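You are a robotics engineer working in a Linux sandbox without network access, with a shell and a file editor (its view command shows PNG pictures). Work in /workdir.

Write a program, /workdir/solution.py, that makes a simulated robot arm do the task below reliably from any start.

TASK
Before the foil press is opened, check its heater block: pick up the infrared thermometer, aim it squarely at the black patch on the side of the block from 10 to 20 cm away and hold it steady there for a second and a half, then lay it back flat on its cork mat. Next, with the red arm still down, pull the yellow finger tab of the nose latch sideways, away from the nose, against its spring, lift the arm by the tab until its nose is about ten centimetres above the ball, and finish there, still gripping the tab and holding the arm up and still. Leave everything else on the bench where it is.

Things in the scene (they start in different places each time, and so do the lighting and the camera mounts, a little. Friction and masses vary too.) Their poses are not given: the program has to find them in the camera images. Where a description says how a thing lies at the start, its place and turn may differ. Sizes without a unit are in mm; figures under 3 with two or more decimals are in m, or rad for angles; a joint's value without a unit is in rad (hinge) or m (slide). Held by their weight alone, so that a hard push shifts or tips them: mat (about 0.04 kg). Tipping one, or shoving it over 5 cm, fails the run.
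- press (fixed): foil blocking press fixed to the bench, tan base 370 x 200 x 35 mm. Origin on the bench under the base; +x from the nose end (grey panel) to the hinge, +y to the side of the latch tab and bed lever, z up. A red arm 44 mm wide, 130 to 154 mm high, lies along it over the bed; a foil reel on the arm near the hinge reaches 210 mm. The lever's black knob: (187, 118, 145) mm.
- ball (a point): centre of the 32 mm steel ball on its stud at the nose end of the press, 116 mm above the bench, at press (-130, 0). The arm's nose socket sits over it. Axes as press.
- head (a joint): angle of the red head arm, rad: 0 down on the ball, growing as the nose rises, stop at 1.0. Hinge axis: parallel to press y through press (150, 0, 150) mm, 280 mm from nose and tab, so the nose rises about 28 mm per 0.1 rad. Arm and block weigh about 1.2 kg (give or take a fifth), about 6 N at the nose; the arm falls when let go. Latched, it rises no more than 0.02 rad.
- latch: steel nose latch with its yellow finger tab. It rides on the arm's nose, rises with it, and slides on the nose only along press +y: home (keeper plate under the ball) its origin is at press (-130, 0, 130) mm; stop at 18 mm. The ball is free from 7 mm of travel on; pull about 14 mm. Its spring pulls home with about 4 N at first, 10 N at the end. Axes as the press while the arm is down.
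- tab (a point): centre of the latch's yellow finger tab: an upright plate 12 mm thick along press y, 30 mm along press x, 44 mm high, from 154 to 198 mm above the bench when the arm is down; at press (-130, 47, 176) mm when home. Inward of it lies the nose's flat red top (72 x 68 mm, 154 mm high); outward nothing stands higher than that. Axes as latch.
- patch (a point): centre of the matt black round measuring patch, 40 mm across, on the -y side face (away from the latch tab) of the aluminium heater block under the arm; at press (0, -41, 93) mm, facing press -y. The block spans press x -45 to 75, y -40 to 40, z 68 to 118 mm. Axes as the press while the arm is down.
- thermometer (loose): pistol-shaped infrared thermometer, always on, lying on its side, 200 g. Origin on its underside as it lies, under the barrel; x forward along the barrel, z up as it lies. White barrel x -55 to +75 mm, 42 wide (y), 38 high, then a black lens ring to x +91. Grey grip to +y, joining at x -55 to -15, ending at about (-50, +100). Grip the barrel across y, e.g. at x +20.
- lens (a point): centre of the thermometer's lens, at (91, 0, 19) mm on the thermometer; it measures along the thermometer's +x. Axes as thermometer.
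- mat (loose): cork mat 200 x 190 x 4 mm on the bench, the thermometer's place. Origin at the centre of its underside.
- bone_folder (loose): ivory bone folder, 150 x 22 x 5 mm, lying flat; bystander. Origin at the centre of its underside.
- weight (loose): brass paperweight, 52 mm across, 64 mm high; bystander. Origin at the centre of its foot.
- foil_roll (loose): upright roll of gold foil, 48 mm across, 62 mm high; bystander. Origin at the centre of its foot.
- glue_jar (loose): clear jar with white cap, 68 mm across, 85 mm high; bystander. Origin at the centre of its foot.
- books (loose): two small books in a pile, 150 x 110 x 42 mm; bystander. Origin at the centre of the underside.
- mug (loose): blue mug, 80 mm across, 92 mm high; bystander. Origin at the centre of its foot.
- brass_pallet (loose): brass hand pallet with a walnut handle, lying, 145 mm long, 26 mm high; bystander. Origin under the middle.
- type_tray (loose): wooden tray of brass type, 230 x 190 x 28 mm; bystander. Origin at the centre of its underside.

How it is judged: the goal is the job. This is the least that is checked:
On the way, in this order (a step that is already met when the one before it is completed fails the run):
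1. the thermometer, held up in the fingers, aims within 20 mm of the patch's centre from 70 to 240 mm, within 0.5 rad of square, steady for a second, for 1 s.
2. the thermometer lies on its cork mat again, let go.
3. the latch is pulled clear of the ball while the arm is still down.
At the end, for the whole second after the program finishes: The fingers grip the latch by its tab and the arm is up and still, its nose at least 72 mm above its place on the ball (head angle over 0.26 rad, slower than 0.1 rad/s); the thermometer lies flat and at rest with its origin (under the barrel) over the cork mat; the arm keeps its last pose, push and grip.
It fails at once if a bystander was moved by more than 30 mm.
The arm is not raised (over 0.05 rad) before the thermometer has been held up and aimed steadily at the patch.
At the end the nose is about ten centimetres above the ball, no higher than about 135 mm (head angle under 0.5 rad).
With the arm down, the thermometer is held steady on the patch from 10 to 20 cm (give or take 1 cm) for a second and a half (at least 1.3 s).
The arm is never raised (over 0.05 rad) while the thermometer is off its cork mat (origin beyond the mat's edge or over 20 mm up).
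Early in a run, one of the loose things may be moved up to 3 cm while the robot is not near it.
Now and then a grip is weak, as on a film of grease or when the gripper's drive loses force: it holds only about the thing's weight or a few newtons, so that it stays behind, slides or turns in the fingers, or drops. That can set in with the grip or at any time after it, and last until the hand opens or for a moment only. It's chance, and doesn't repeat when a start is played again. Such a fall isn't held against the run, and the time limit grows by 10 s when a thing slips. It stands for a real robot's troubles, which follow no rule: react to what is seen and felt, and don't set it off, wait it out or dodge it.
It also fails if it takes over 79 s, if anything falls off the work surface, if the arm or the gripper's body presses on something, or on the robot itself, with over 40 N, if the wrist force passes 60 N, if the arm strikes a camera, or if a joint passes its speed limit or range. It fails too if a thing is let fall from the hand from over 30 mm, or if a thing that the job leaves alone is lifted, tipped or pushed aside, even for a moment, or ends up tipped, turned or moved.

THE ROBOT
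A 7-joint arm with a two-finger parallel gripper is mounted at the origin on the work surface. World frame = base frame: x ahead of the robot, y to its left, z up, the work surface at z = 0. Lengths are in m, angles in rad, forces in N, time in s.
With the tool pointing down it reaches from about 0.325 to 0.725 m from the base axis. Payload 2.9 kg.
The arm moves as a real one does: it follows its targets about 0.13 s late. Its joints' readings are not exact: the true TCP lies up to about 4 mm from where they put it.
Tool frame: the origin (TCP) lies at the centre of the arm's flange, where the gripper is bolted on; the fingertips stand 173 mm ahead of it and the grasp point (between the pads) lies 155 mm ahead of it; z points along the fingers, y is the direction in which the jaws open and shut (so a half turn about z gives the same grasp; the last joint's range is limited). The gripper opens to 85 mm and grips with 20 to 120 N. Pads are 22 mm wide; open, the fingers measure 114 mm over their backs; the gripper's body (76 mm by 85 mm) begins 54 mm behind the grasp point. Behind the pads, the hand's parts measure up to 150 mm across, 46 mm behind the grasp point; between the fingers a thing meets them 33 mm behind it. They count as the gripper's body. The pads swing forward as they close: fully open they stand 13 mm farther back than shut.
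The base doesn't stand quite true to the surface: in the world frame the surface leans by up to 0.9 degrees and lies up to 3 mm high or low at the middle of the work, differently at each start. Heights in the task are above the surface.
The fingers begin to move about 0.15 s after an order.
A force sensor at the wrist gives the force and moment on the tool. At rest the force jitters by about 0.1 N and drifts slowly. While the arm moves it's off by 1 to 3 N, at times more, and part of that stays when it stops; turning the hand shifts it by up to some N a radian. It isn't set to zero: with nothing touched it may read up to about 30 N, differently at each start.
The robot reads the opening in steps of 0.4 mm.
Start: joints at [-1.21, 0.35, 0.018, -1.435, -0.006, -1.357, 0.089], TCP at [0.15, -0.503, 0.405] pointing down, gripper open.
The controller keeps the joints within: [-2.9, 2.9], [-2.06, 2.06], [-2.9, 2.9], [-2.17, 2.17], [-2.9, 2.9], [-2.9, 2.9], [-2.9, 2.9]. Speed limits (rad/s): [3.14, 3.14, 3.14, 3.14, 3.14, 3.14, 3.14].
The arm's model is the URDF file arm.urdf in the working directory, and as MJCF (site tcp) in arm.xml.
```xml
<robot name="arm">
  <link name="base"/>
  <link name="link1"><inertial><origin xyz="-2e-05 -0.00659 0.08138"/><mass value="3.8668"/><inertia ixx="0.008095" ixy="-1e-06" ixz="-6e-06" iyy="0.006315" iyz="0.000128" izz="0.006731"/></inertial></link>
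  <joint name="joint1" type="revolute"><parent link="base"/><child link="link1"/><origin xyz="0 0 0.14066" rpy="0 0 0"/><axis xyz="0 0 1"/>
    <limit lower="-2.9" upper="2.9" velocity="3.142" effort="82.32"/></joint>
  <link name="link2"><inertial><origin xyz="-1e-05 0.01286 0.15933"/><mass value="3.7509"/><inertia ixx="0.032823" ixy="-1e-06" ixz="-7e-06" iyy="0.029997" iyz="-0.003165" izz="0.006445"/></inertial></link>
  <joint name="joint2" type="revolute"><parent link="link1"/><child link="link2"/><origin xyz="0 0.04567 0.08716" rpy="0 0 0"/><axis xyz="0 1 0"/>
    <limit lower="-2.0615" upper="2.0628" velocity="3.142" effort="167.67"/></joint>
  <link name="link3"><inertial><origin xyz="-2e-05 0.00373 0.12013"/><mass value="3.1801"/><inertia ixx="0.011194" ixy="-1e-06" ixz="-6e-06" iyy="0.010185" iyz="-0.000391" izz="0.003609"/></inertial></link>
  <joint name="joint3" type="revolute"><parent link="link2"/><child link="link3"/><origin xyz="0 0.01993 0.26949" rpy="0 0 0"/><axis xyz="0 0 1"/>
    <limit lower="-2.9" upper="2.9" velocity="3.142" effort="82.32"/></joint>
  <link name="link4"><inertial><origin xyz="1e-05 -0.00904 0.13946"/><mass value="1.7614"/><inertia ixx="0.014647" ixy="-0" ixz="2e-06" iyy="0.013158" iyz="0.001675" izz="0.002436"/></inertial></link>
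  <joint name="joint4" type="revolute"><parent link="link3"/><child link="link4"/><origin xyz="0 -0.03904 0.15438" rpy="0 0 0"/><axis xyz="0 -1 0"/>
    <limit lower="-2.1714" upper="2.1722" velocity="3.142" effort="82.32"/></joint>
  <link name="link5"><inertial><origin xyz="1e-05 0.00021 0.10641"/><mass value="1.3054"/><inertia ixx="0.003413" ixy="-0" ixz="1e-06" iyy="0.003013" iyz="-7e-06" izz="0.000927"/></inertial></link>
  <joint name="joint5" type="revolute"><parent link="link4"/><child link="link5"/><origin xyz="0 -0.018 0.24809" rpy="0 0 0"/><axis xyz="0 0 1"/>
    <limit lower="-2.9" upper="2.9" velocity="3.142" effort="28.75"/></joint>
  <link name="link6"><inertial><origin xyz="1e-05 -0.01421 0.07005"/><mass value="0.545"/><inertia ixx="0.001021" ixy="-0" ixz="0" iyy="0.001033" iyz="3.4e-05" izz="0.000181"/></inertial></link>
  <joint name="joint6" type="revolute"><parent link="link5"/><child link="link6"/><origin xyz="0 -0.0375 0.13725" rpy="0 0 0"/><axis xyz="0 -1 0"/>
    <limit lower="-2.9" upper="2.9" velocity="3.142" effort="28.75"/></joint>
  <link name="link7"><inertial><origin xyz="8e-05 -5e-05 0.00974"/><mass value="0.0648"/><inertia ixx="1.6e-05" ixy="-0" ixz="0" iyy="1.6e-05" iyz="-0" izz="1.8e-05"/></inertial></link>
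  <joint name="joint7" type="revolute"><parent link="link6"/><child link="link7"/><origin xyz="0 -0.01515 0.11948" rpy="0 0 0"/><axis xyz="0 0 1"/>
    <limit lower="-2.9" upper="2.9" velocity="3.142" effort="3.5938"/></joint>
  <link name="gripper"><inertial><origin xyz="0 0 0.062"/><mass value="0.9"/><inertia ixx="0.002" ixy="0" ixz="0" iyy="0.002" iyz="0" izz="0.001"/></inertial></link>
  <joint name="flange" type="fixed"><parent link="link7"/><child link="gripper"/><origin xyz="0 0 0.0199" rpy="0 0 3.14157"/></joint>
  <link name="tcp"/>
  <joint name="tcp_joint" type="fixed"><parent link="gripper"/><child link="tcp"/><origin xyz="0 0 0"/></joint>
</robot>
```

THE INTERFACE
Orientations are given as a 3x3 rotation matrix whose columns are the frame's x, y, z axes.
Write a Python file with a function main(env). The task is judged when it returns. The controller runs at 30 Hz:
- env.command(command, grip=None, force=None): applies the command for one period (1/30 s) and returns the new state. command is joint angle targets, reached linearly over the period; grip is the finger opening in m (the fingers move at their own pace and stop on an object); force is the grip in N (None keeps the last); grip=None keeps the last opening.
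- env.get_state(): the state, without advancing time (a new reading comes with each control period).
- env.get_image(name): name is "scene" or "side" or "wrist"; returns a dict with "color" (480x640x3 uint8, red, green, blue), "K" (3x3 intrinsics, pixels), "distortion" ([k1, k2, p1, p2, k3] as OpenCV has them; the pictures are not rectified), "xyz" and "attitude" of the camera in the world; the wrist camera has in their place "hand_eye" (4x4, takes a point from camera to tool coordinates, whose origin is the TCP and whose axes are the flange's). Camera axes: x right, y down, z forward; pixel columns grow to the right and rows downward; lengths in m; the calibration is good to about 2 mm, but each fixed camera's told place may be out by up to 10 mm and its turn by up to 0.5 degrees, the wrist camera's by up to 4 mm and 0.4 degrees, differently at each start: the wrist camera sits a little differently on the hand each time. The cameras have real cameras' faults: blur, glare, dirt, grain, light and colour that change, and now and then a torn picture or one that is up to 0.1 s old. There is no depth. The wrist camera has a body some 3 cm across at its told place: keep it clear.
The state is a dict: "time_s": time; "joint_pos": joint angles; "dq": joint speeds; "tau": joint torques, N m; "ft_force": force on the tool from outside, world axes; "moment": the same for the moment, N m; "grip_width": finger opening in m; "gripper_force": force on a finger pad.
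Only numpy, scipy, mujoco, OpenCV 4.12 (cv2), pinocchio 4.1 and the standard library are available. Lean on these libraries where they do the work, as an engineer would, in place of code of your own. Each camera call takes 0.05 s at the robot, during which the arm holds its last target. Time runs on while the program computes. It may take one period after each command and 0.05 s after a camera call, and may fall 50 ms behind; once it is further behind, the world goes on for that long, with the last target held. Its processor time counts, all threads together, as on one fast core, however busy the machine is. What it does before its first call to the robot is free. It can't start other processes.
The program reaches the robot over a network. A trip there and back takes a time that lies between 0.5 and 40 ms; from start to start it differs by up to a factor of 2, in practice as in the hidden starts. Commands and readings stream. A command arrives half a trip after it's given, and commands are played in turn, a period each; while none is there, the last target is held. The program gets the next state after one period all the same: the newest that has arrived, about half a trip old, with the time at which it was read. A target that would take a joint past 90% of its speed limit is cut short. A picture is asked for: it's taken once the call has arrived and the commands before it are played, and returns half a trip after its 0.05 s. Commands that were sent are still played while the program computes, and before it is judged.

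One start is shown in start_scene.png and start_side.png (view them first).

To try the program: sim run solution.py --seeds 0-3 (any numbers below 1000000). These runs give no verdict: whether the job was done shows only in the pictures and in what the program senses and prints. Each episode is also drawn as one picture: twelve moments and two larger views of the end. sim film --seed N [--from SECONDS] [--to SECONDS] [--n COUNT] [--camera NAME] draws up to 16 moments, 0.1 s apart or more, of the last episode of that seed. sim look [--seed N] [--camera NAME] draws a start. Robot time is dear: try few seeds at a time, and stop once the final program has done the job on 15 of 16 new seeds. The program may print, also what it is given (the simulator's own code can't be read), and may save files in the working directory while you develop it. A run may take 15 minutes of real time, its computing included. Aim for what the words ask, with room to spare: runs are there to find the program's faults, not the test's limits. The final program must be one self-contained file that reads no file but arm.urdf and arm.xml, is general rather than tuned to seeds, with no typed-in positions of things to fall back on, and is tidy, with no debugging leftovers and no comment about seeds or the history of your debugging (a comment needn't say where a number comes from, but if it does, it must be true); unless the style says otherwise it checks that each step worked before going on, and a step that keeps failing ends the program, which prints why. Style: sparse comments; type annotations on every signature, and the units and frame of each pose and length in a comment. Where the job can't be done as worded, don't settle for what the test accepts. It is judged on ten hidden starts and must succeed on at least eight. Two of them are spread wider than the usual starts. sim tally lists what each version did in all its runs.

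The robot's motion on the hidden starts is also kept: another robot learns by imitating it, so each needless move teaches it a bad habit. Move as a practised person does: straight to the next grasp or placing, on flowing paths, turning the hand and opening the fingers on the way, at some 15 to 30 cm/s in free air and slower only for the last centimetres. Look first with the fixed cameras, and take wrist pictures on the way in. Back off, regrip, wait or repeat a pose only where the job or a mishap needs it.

View /workdir/start_scene.png

View /workdir/start_side.png

```bash
cd /workdir; ls -la; cat arm.xml; sim --help; nproc; python -V
```

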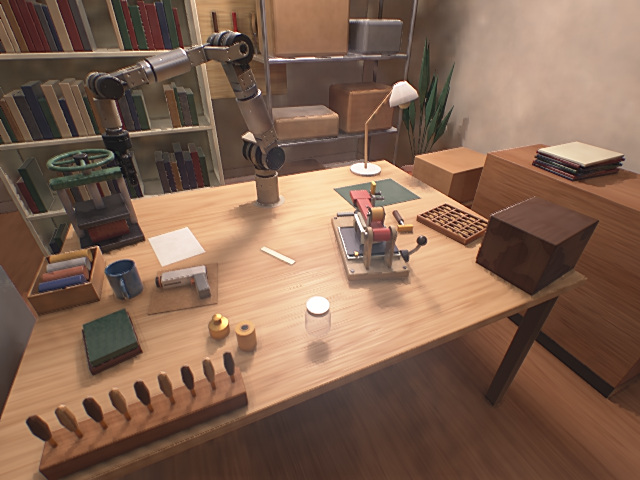

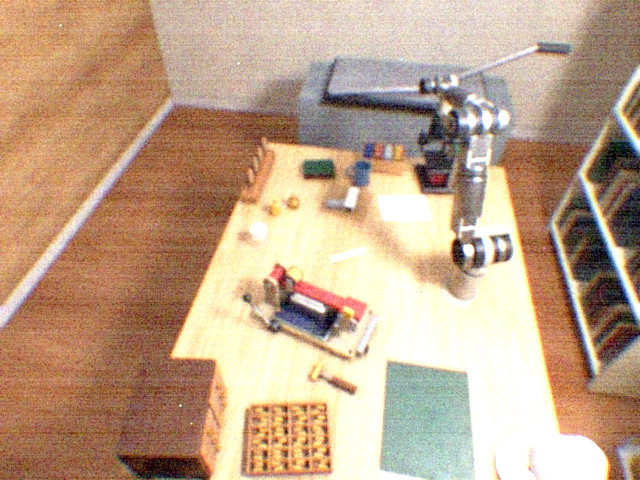

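```text
total 996
drwxr-xr-x  3 agent agent   4096 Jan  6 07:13 .
drwxr-xr-x 23 root  root    4096 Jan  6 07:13 ..
-rw-r--r--  1 agent agent   3468 Jan  1  1970 arm.urdf
-rw-r--r--  1 agent agent   2413 Jan  1  1970 arm.xml
drwxr-xr-x  2 agent agent   4096 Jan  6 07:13 pics
-rw-r--r--  1 agent agent 405853 Jan  1  1970 start_scene.png
-rw-r--r--  1 agent agent 588131 Jan  1  1970 start_side.png
<mujoco model="arm">
  <compiler angle="radian" eulerseq="XYZ"/>
  <worldbody>
    <body name="link1" pos="0 0 0.14066" euler="0 0 0">
      <joint name="joint1" axis="0 0 1" range="-2.9 2.9" armature="0.444"/>
      <inertial pos="-2e-05 -0.00659 0.08138" mass="3.8668" fullinertia="0.008095 0.006315 0.006731 -1e-06 -6e-06 0.000128"/>
      <body name="link2" pos="0 0.04567 0.08716" euler="0 0 0">
        <joint name="joint2" axis="0 1 0" range="-2.0615 2.0628" armature="0.883"/>
        <inertial pos="-1e-05 0.01286 0.15933" mass="3.7509" fullinertia="0.032823 0.029997 0.006445 -1e-06 -7e-06 -0.003165"/>
        <body name="link3" pos="0 0.01993 0.26949" euler="0 0 0">
          <joint name="joint3" axis="0 0 1" range="-2.9 2.9" armature="0.227"/>
          <inertial pos="-2e-05 0.00373 0.12013" mass="3.1801" fullinertia="0.011194 0.010185 0.003609 -1e-06 -6e-06 -0.000391"/>
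          <body name="link4" pos="0 -0.03904 0.15438" euler="0 0 0">
            <joint name="joint4" axis="0 -1 0" range="-2.1714 2.1722" armature="0.268"/>
            <inertial pos="1e-05 -0.00904 0.13946" mass="1.7614" fullinertia="0.014647 0.013158 0.002436 -0 2e-06 0.001675"/>
            <body name="link5" pos="0 -0.018 0.24809" euler="0 0 0">
              <joint name="joint5" axis="0 0 1" range="-2.9 2.9" armature="0.0389"/>
              <inertial pos="1e-05 0.00021 0.10641" mass="1.3054" fullinertia="0.003413 0.003013 0.000927 -0 1e-06 -7e-06"/>
              <body name="link6" pos="0 -0.0375 0.13725" euler="0 0 0">
                <joint name="joint6" axis="0 -1 0" range="-2.9 2.9" armature="0.0378"/>
                <inertial pos="1e-05 -0.01421 0.07005" mass="0.545" fullinertia="0.001021 0.001033 0.000181 -0 0 3.4e-05"/>
                <body name="link7" pos="0 -0.01515 0.11948" euler="0 0 0">
                  <joint name="joint7" axis="0 0 1" range="-2.9 2.9" armature="0.00314"/>
                  <inertial pos="8e-05 -5e-05 0.00974" mass="0.0648" fullinertia="1.6e-05 1.6e-05 1.8e-05 -0 0 -0"/>
                  <body name="gripper" pos="0 0 0.0199" euler="0 0 3.14157">
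                    <inertial pos="0 0 0.062" mass="0.9" diaginertia="0.002 0.002 0.001"/>
                    <site name="tcp" pos="0 0 0"/>
                  </body>
                </body>
              </body>
            </body>
          </body>
        </body>
      </body>
    </body>
  </worldbody>
</mujoco>usage: sim [-h] {run,look,film,tally} ...

positional arguments:
  {run,look,film,tally}

options:
  -h, --help            show this help message and exit
4
Python 3.13.15
```

```bash
cd /workdir; sim run --help; sim look --help; sim film --help; sim tally --help; ls pics; for s in 0 1 2 3; do sim look --seed $s; done; ls pics; python -c "import matplotlib; print(matplotlib.__version__)"; pip list 2>/dev/null
```

```text
usage: sim run [-h] [--seeds SEEDS] [--film] program

positional arguments:
  program

options:
  -h, --help     show this help message and exit
  --seeds SEEDS
  --film
usage: sim look [-h] [--seed SEED] [--camera CAMERA]

options:
  -h, --help       show this help message and exit
  --seed SEED
  --camera CAMERA
usage: sim film [-h] [--seed SEED] [--from START] [--to STOP] [--n N]
                [--camera CAMERA]

options:
  -h, --help       show this help message and exit
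  --seed SEED
  --from START
  --to STOP
  --n N
  --camera CAMERA
usage: sim tally [-h] [program]

positional arguments:
  program

options:
  -h, --help  show this help message and exit
picture: /workdir/pics/look_1.png
picture: /workdir/pics/look_2.png
picture: /workdir/pics/look_3.png
picture: /workdir/pics/look_4.png
look_1.png
look_2.png
look_3.png
look_4.png
Traceback (most recent call last):
  File "<string>", line 1, in <module>
    import matplotlib; print(matplotlib.__version__)
    ^^^^^^^^^^^^^^^^^
ModuleNotFoundError: No module named 'matplotlib'
```

View /workdir/pics/look_1.png

View /workdir/pics/look_2.png

View /workdir/pics/look_3.png

View /workdir/pics/look_4.png

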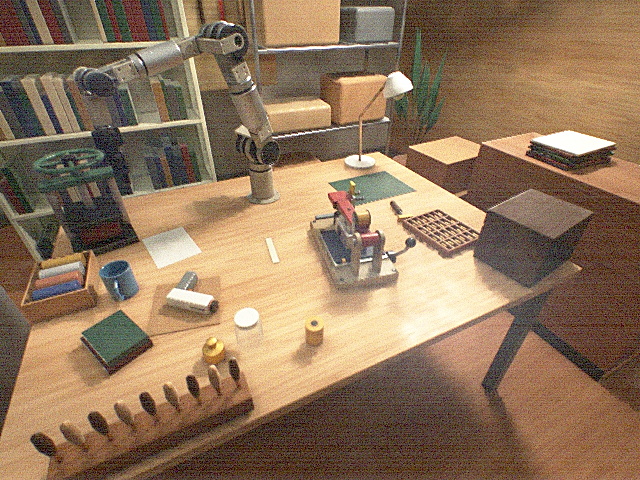

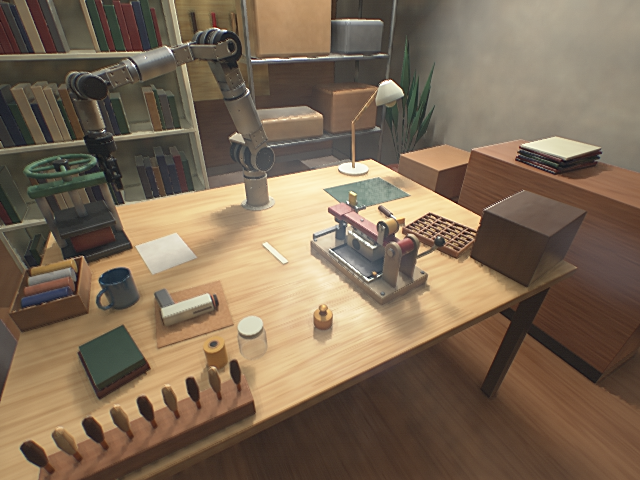

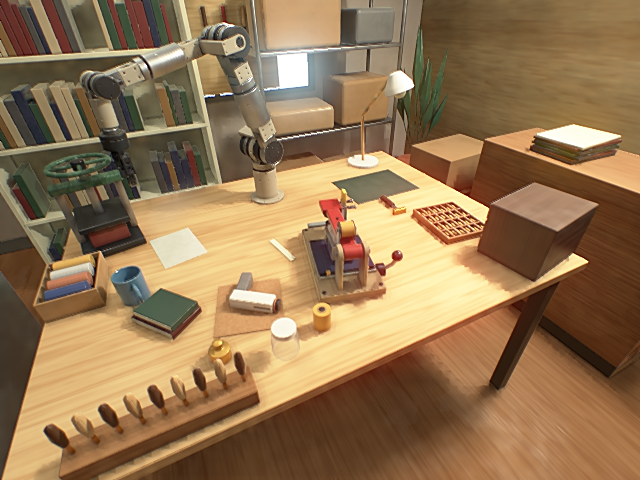

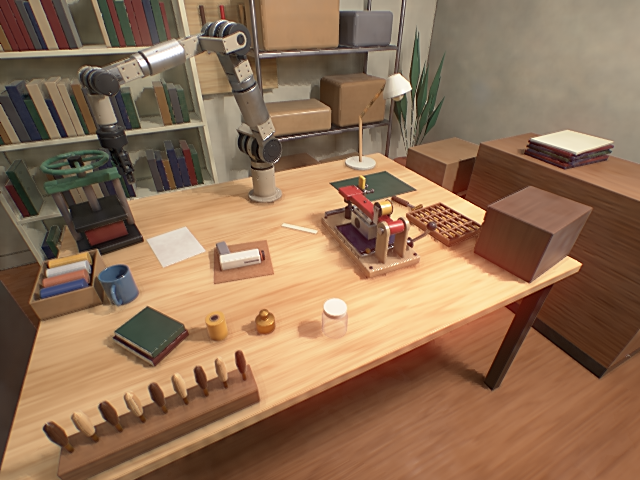

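```bash
cd /workdir; mkdir -p dev data; cat > dev/cap.py <<'E'
import pickle, time, os, numpy as np
def main(env):
    d={'state':env.get_state()}
    for n in ('scene','side','wrist'):
        d[n]=[env.get_image(n) for _ in range(3 if n!='wrist' else 1)]
    d['state2']=env.get_state()
    k=len([f for f in os.listdir('data') if f.startswith('cap')])
    fn='data/cap_%d_%d.pkl'%(time.time()*1000,os.getpid())
    pickle.dump(d,open(fn,'wb'))
    print(fn, os.getcwd())
    np.set_printoptions(precision=4,suppress=True)
    print(d['state'], d['state2']['time_s'])
    for n in ('scene','side','wrist'):
        print(n,{k:v for k,v in d[n][0].items() if k!='color'})
E
time sim run dev/cap.py --seeds 0-1; ls data
```

```text
seed 0: ran (1.67 s)
  peaks (forces smoothed over 0.04 s; joint_speed as a share of its limit): {'wrist_N': 0.01, 'joint_speed': 0.0}
  printed:
    data/cap_1799219672106_1151.pkl /workdir
    {'time_s': 0.0, 'joint_pos': array([-1.2093,  0.3498,  0.0223, -1.4412, -0.0062, -1.3562,  0.0906]), 'dq': array([-0.0027, -0.0024, -0.0023, -0.0002,  0.0007,  0.0042,  0.0007]), 'tau': array([ -0.1196, -34.996 ,  -1.202 ,  12.2788,  -2.0895,   0.0528,
             0.0257]), 'ft_force': array([  9.2601,  18.1155, -30.3637]), 'moment': array([ 0.6116, -0.0269,  0.1693]), 'gripper_force': 0.0, 'grip_width': 0.085536} 0.375
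    scene {'K': array([[330.2667,   0.    , 319.5   ],
           [  0.    , 330.2667, 239.5   ],
           [  0.    ,   0.    ,   1.    ]]), 'distortion': array([-0.0033,  0.0014,  0.    ,  0.    ,  0.    ]), 'xyz': array([ 1.3221, -0.3712,  0.7141]), 'attitude': array([[ 0.4416,  0.5135, -0.7357],
           [ 0.8971, -0.241 ,  0.3703],
           [ 0.0128, -0.8235, -0.5671]])}
    side {'K': array([[436.26,   0.  , 310.1 ],
           [  0.  , 435.13, 241.93],
           [  0.  ,   0.  ,   1.  ]]), 'distortion': array([-0.0514,  0.0538, -0.0002,  0.0007, -0.0175]), 'xyz': array([0.3769, 1.0269, 1.2741]), 'attitude': array([[-0.9794, -0.1598,  0.1237],
           [-0.2015,  0.725 , -0.6587],
           [ 0.0156, -0.67  , -0.7422]])}
    wrist {'K': array([[393.75,   0.  , 322.88],
           [  0.  , 393.2 , 241.4 ],
           [  0.  ,   0.  ,   1.  ]]), 'distortion': array([-0.0551,  0.0614, -0.0003,  0.0012, -0.0211]), 'hand_eye': array([[ 0.0009, -0.9484, -0.317 ,  0.0809],
           [ 1.    ,  0.0009, -0.0001,  0.0086],
           [ 0.0004, -0.317 ,  0.9484,  0.0311],
           [ 0.    ,  0.    ,  0.    ,  1.    ]])}
seed 1: ran (1.67 s)
  peaks (forces smoothed over 0.04 s; joint_speed as a share of its limit): {'wrist_N': 0.26, 'joint_speed': 0.01}
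  printed:
    data/cap_1799219672604_1152.pkl /workdir
    {'time_s': 0.0, 'joint_pos': array([-1.2142,  0.3498,  0.0223, -1.4348, -0.006 , -1.3574,  0.0906]), 'dq': array([-0.0142, -0.0007,  0.0024,  0.0036,  0.0013,  0.0025,  0.0011]), 'tau': array([  0.27  , -35.0948,  -0.9908,  17.3098,  -2.0839,  -0.041 ,
             0.0252]), 'ft_force': array([  2.7854, -17.0436,  -7.8236]), 'moment': array([ 0.0466, -0.0195,  0.0486]), 'gripper_force': 0.0, 'grip_width': 0.085536} 0.375
    scene {'K': array([[330.2667,   0.    , 319.5   ],
           [  0.    , 330.2667, 239.5   ],
           [  0.    ,   0.    ,   1.    ]]), 'distortion': array([-0.0033,  0.0014,  0.    ,  0.    ,  0.    ]), 'xyz': array([ 1.3347, -0.3849,  0.6632]), 'attitude': array([[ 0.464 ,  0.4756, -0.7473],
           [ 0.8858, -0.2457,  0.3936],
           [ 0.0036, -0.8446, -0.5353]])}
    side {'K': array([[436.26,   0.  , 310.1 ],
           [  0.  , 435.13, 241.93],
           [  0.  ,   0.  ,   1.  ]]), 'distortion': array([-0.0514,  0.0538, -0.0002,  0.0007, -0.0175]), 'xyz': array([0.3922, 1.0524, 1.2789]), 'attitude': array([[-0.9861, -0.1224,  0.1121],
           [-0.1659,  0.7283, -0.6648],
           [-0.0003, -0.6742, -0.7385]])}
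    wrist {'K': array([[393.75,   0.  , 322.88],
           [  0.  , 393.2 , 241.4 ],
           [  0.  ,   0.  ,   1.  ]]), 'distortion': array([-0.0551,  0.0614, -0.0003,  0.0012, -0.0211]), 'hand_eye': array([[ 0.0009, -0.9484, -0.317 ,  0.0809],
           [ 1.    ,  0.0009, -0.0001,  0.0086],
           [ 0.0004, -0.317 ,  0.9484,  0.0311],
           [ 0.    ,  0.    ,  0.    ,  1.    ]])}
2 run
cap_1799219672106_1151.pkl
cap_1799219672604_1152.pkl

real	0m14.786s
user	0m0.057s
sys	0m0.022s
```

```bash
cd /workdir; sim run dev/cap.py --seeds 2-23 | grep -E "^seed|data/" | paste - - > data/index.txt; cat data/index.txt; cat > dev/common.py <<'E'
import pickle,glob,re,numpy as np,cv2
def caps():
    out={}
    fs=sorted(glob.glob('/workdir/data/cap_*'))
    out[0]=fs[0];out[1]=fs[1]
    for l in open('/workdir/data/index.txt'):
        m=re.match(r'seed (\d+).*(data/\S+)',l); out[int(m[1])]='/workdir/'+m[2]
    return out
def load(s): return pickle.load(open(caps()[s],'rb'))
def save(fn,im): cv2.imwrite(fn,cv2.cvtColor(im,cv2.COLOR_RGB2BGR))
def tile(ims,c):
    ims=list(ims)
    while len(ims)%c: ims.append(np.zeros_like(ims[0]))
    return np.vstack([np.hstack(ims[i:i+c]) for i in range(0,len(ims),c)])
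E
cd dev; python -c "
from common import *
D=[load(s) for s in range(24)]
save('/tmp/a.png',tile([d['scene'][0]['color'][150:400,80:480] for d in D],4))
save('/tmp/b.png',tile([d['side'][0]['color'][130:420,190:490] for d in D],6))
save('/tmp/c.png',tile([d['wrist'][0]['color'] for d in D[:6]],3))
"
```

View /tmp/a.png

View /tmp/b.png

View /tmp/c.png

```text
seed 2: ran (1.67 s)	    data/cap_1799219697343_1963.pkl /workdir
seed 3: ran (1.67 s)	    data/cap_1799219696728_1959.pkl /workdir
seed 4: ran (1.67 s)	    data/cap_1799219702670_1960.pkl /workdir
seed 5: ran (1.67 s)	    data/cap_1799219700555_1961.pkl /workdir
seed 6: ran (1.67 s)	    data/cap_1799219715461_3245.pkl /workdir
seed 7: ran (1.67 s)	    data/cap_1799219718699_3379.pkl /workdir
seed 8: ran (1.68 s)	    data/cap_1799219723188_3434.pkl /workdir
seed 9: ran (1.67 s)	    data/cap_1799219725506_3438.pkl /workdir
seed 10: ran (1.68 s)	    data/cap_1799219737153_4502.pkl /workdir
seed 11: ran (1.68 s)	    data/cap_1799219738471_4704.pkl /workdir
seed 12: ran (1.67 s)	    data/cap_1799219743806_4906.pkl /workdir
seed 13: ran (1.67 s)	    data/cap_1799219746559_4962.pkl /workdir
seed 14: ran (1.68 s)	    data/cap_1799219753517_5879.pkl /workdir
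seed 15: ran (1.67 s)	    data/cap_1799219756165_6027.pkl /workdir
seed 16: ran (1.67 s)	    data/cap_1799219759412_6343.pkl /workdir
seed 17: ran (1.67 s)	    data/cap_1799219764229_6600.pkl /workdir
seed 18: ran (1.68 s)	    data/cap_1799219772291_7329.pkl /workdir
seed 19: ran (1.67 s)	    data/cap_1799219773049_7541.pkl /workdir
seed 20: ran (1.67 s)	    data/cap_1799219777510_7753.pkl /workdir
seed 21: ran (1.67 s)	    data/cap_1799219781875_8135.pkl /workdir
seed 22: ran (1.67 s)	    data/cap_1799219787681_9001.pkl /workdir
seed 23: ran (1.67 s)	    data/cap_1799219788233_9135.pkl /workdir
```

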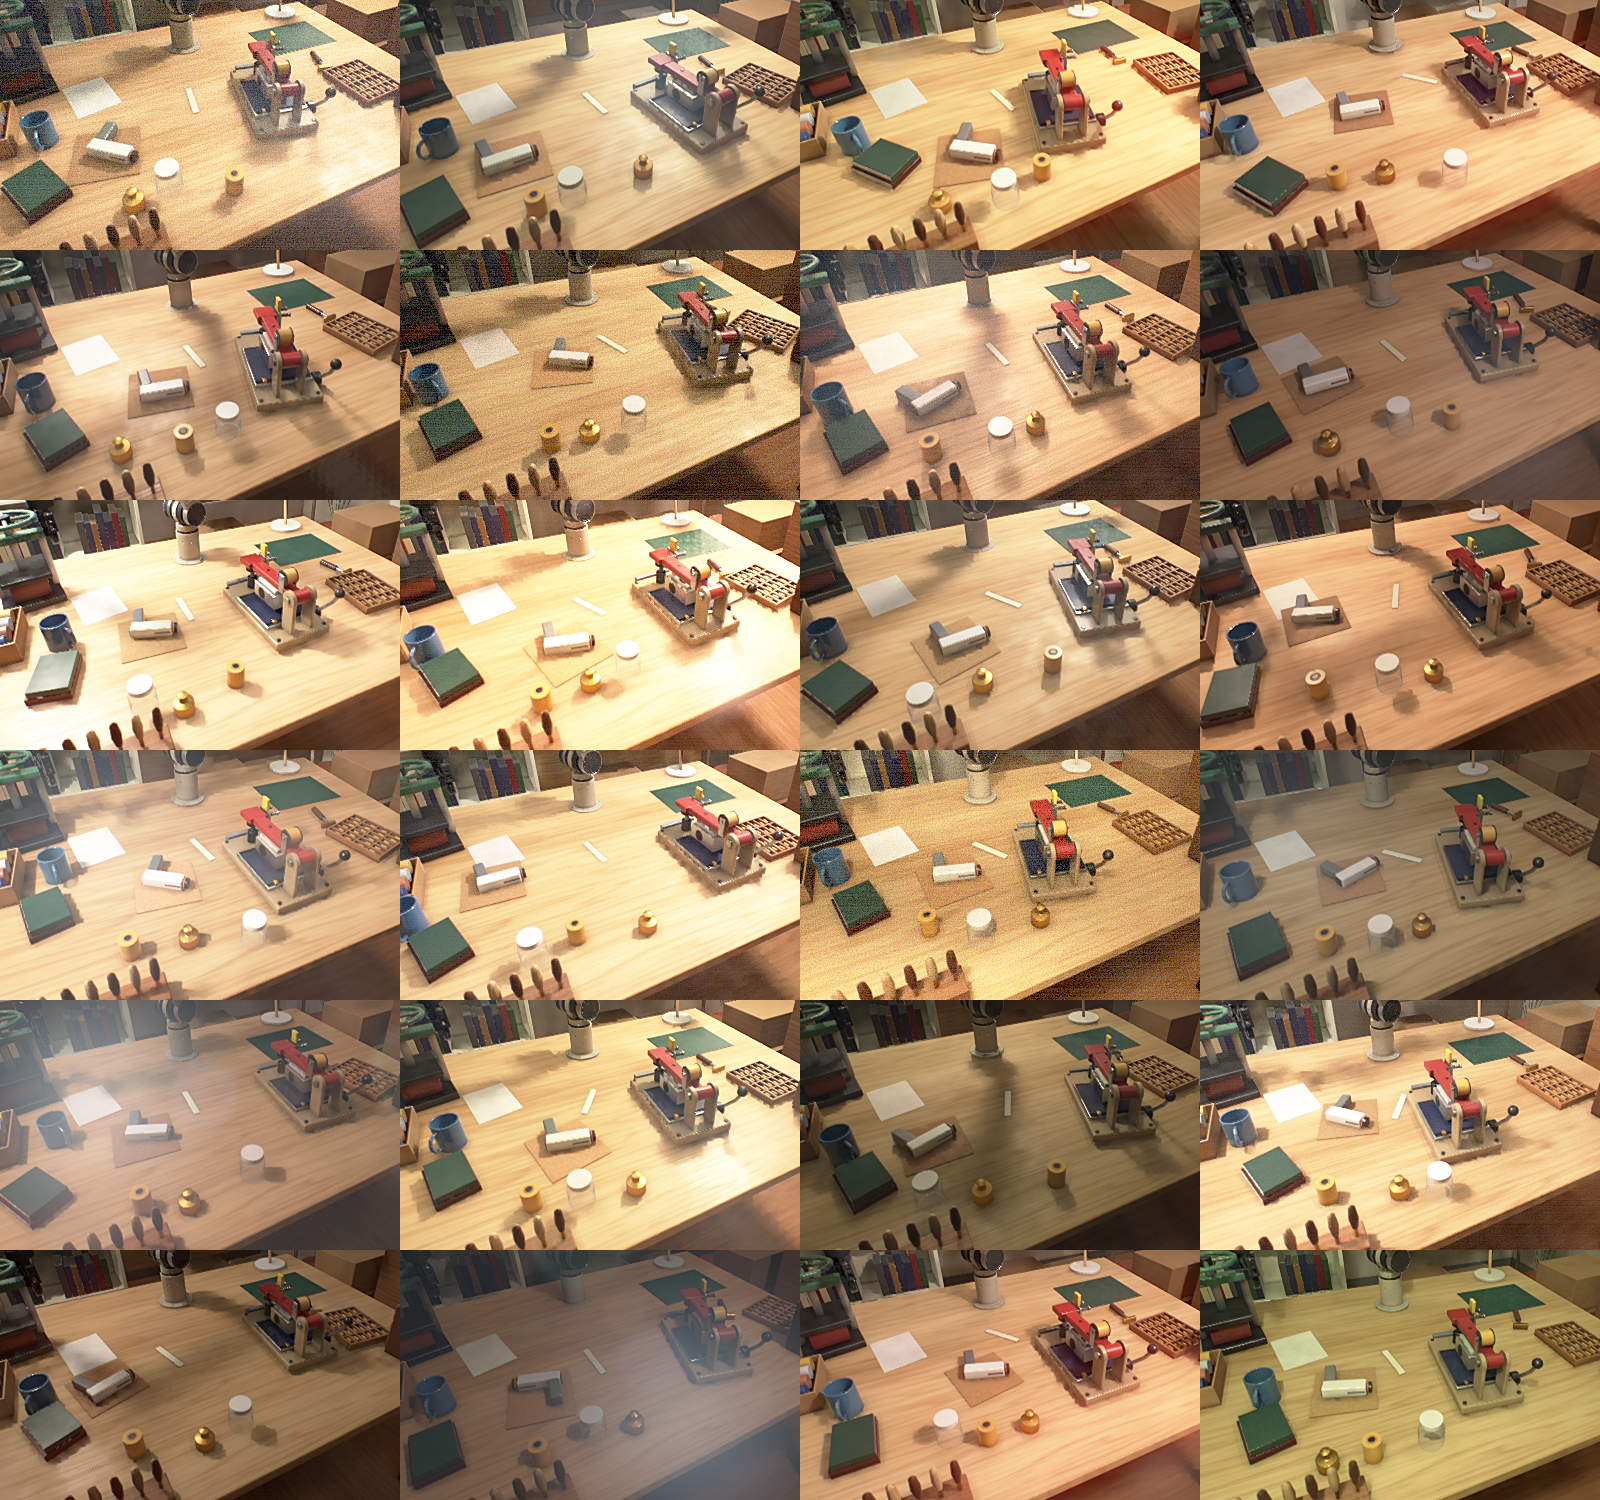

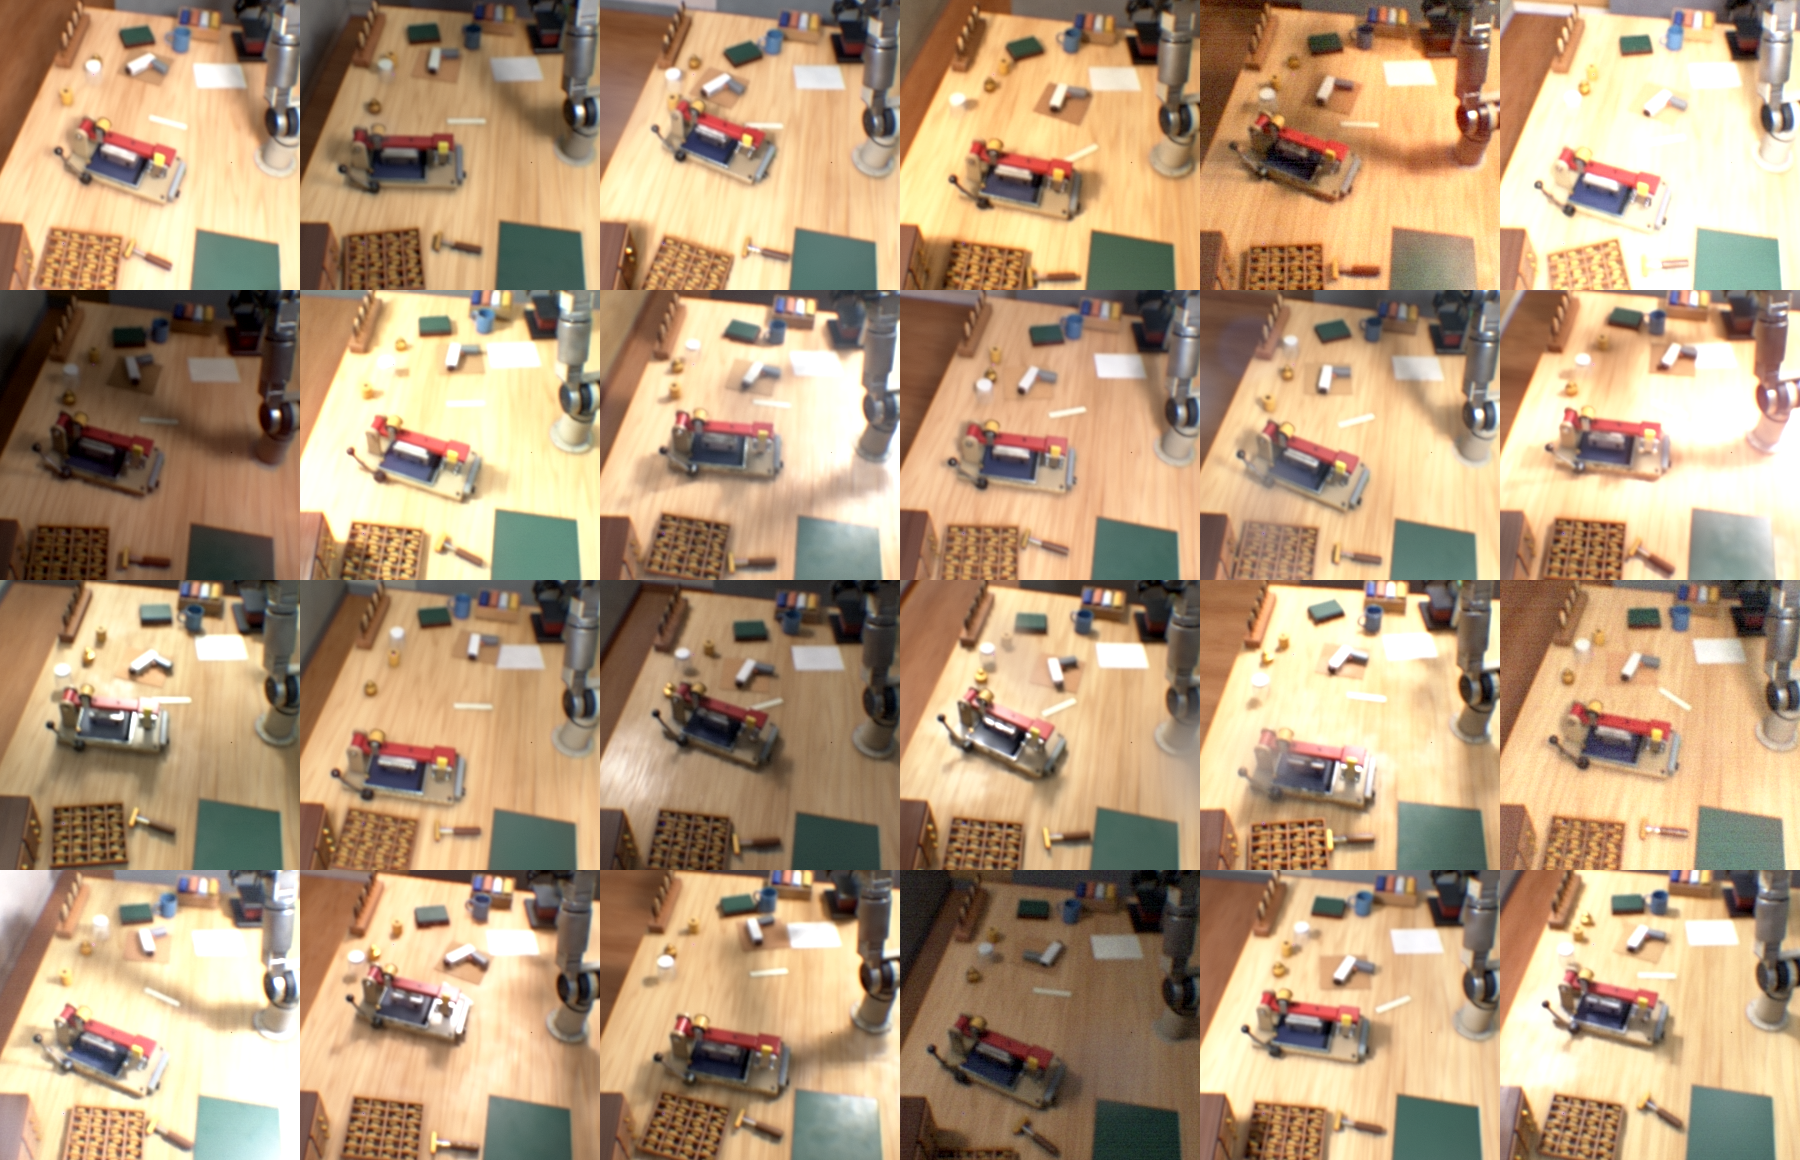

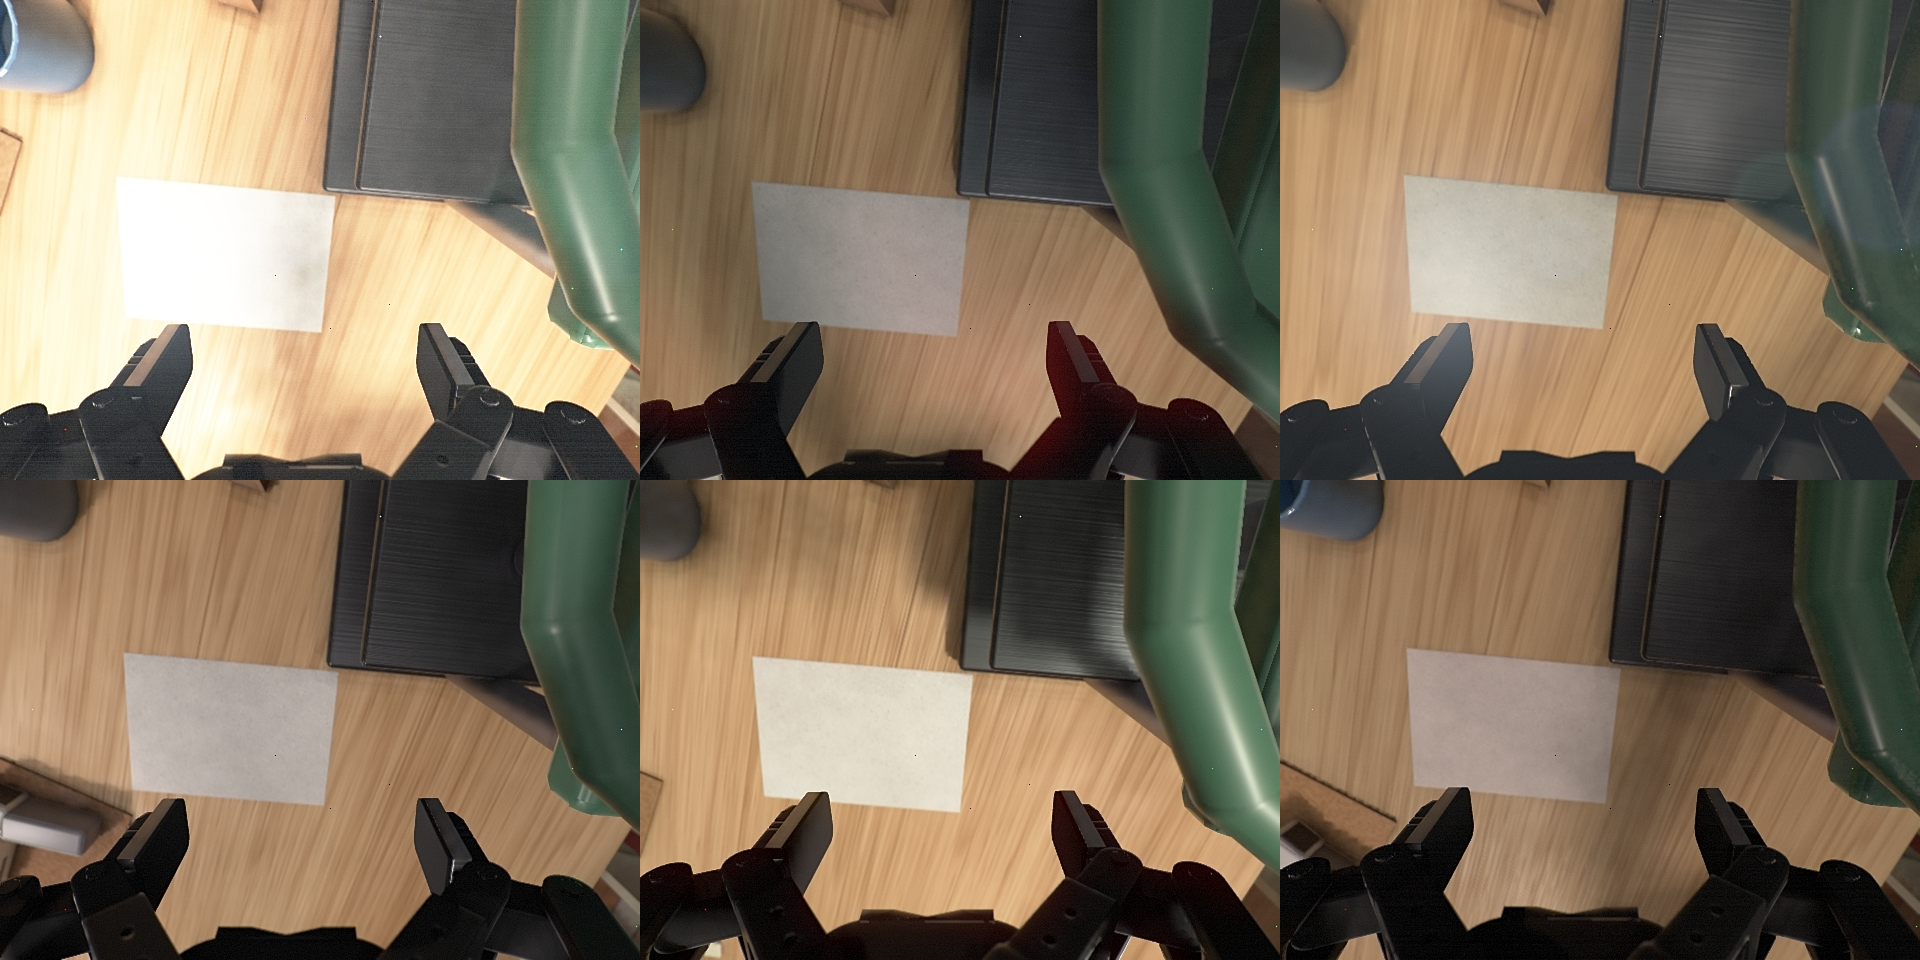

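```bash
cd /workdir/dev; cat >> common.py <<'E'
def proj(im,P):
    P=np.asarray(P,float); sh=P.shape[:-1]
    c=(P.reshape(-1,3)-im['xyz'])@im['attitude']
    uv,_=cv2.projectPoints(c,np.zeros(3),np.zeros(3),im['K'],im['distortion'])
    return uv.reshape(*sh,2)
def ortho(im,z,x0=0.0,x1=1.0,y0=-0.8,y1=0.6,r=0.002):
    X,Y=np.meshgrid(np.arange(x0,x1,r),np.arange(y1,y0,-r))
    uv=proj(im,np.dstack([X,Y,X*0+z])).astype(np.float32)
    o=cv2.remap(im['color'],uv,None,cv2.INTER_CUBIC)
    for x in np.arange(x0,x1,.1): cv2.line(o,(int((x-x0)/r),0),(int((x-x0)/r),2000),(0,255,255),1); cv2.putText(o,'%.1f'%x,(int((x-x0)/r),12),0,.4,(0,0,255))
    for y in np.arange(y0,y1,.1): cv2.line(o,(0,int((y1-y)/r)),(2000,int((y1-y)/r)),(0,255,255),1); cv2.putText(o,'%.1f'%y,(0,int((y1-y)/r)),0,.4,(0,0,255))
    return o
E
python -c "
from common import *
d=load(3)
save('/tmp/a.png',tile([ortho(d[n][0],z) for z in (0.04,0.154) for n in ('scene','side')],4))
import pinocchio as pin
m=pin.buildModelFromUrdf('../arm.urdf');D=m.createData()
pin.framesForwardKinematics(m,D,d['state']['joint_pos']);print(D.oMf[m.getFrameId('tcp')])
for i in range(1,8):print(D.oMi[i].translation)
for s in range(24):
  d=load(s);print(s,d['scene'][0]['xyz'].round(3),d['side'][0]['xyz'].round(3),d['wrist'][0]['hand_eye'][:3,3].round(4),d['scene'][0]['K'][0,0],d['side'][0]['K'][0,0])
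"
```

View /tmp/a.png

```text
  R =
   0.291188   -0.956658  0.00396402
  -0.956646   -0.291153  0.00761865
-0.00613431 -0.00601062   -0.999963
  p =   0.15416 -0.500678  0.401697

[0.      0.      0.14066]
[0.0426634  0.01629672 0.22782   ]
[ 0.09423931 -0.06287263  0.48098833]
[ 0.07695054 -0.12699085  0.62572002]
[ 0.15176553 -0.35791103  0.57139475]
[ 0.16764186 -0.49603525  0.54117136]
[ 0.15408088 -0.50082961  0.42159666]
0 [ 1.322 -0.371  0.714] [0.377 1.027 1.274] [0.0809 0.0086 0.0311] 330.26666666666665 436.26
1 [ 1.335 -0.385  0.663] [0.392 1.052 1.279] [0.0809 0.0086 0.0311] 330.26666666666665 436.26
2 [ 1.338 -0.363  0.694] [0.37  1.044 1.31 ] [0.0809 0.0086 0.0311] 330.26666666666665 436.26
3 [ 1.33  -0.373  0.706] [0.337 1.06  1.264] [0.0809 0.0086 0.0311] 330.26666666666665 436.26
4 [ 1.344 -0.345  0.698] [0.403 1.026 1.294] [0.0809 0.0086 0.0311] 330.26666666666665 436.26
5 [ 1.33  -0.384  0.693] [0.357 1.031 1.298] [0.0809 0.0086 0.0311] 330.26666666666665 436.26
6 [ 1.332 -0.37   0.7  ] [0.389 1.038 1.286] [0.0809 0.0086 0.0311] 330.26666666666665 436.26
7 [ 1.31  -0.387  0.675] [0.348 1.02  1.298] [0.0809 0.0086 0.0311] 330.26666666666665 436.26
8 [ 1.361 -0.363  0.669] [0.397 1.039 1.304] [0.0809 0.0086 0.0311] 330.26666666666665 436.26
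9 [ 1.334 -0.352  0.679] [0.402 1.062 1.279] [0.0809 0.0086 0.0311] 330.26666666666665 436.26
10 [ 1.332 -0.361  0.689] [0.407 1.052 1.314] [0.0809 0.0086 0.0311] 330.26666666666665 436.26
11 [ 1.312 -0.344  0.7  ] [0.377 1.041 1.301] [0.0809 0.0086 0.0311] 330.26666666666665 436.26
12 [ 1.321 -0.351  0.718] [0.345 1.068 1.29 ] [0.0809 0.0086 0.0311] 330.26666666666665 436.26
13 [ 1.35  -0.364  0.694] [0.374 1.039 1.303] [0.0809 0.0086 0.0311] 330.26666666666665 436.26
14 [ 1.335 -0.368  0.699] [0.358 1.042 1.274] [0.0809 0.0086 0.0311] 330.26666666666665 436.26
15 [ 1.321 -0.397  0.677] [0.368 1.036 1.303] [0.0809 0.0086 0.0311] 330.26666666666665 436.26
16 [ 1.349 -0.361  0.685] [0.397 1.033 1.268] [0.0809 0.0086 0.0311] 330.26666666666665 436.26
17 [ 1.334 -0.384  0.698] [0.365 1.015 1.282] [0.0809 0.0086 0.0311] 330.26666666666665 436.26
18 [ 1.326 -0.362  0.687] [0.348 1.046 1.301] [0.0809 0.0086 0.0311] 330.26666666666665 436.26
19 [ 1.344 -0.372  0.692] [0.365 1.029 1.295] [0.0809 0.0086 0.0311] 330.26666666666665 436.26
20 [ 1.327 -0.373  0.726] [0.354 1.04  1.264] [0.0809 0.0086 0.0311] 330.26666666666665 436.26
21 [ 1.331 -0.38   0.71 ] [0.384 1.06  1.277] [0.0809 0.0086 0.0311] 330.26666666666665 436.26
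22 [ 1.336 -0.342  0.7  ] [0.38  1.043 1.284] [0.0809 0.0086 0.0311] 330.26666666666665 436.26
23 [ 1.322 -0.353  0.698] [0.353 1.042 1.288] [0.0809 0.0086 0.0311] 330.26666666666665 436.26
```

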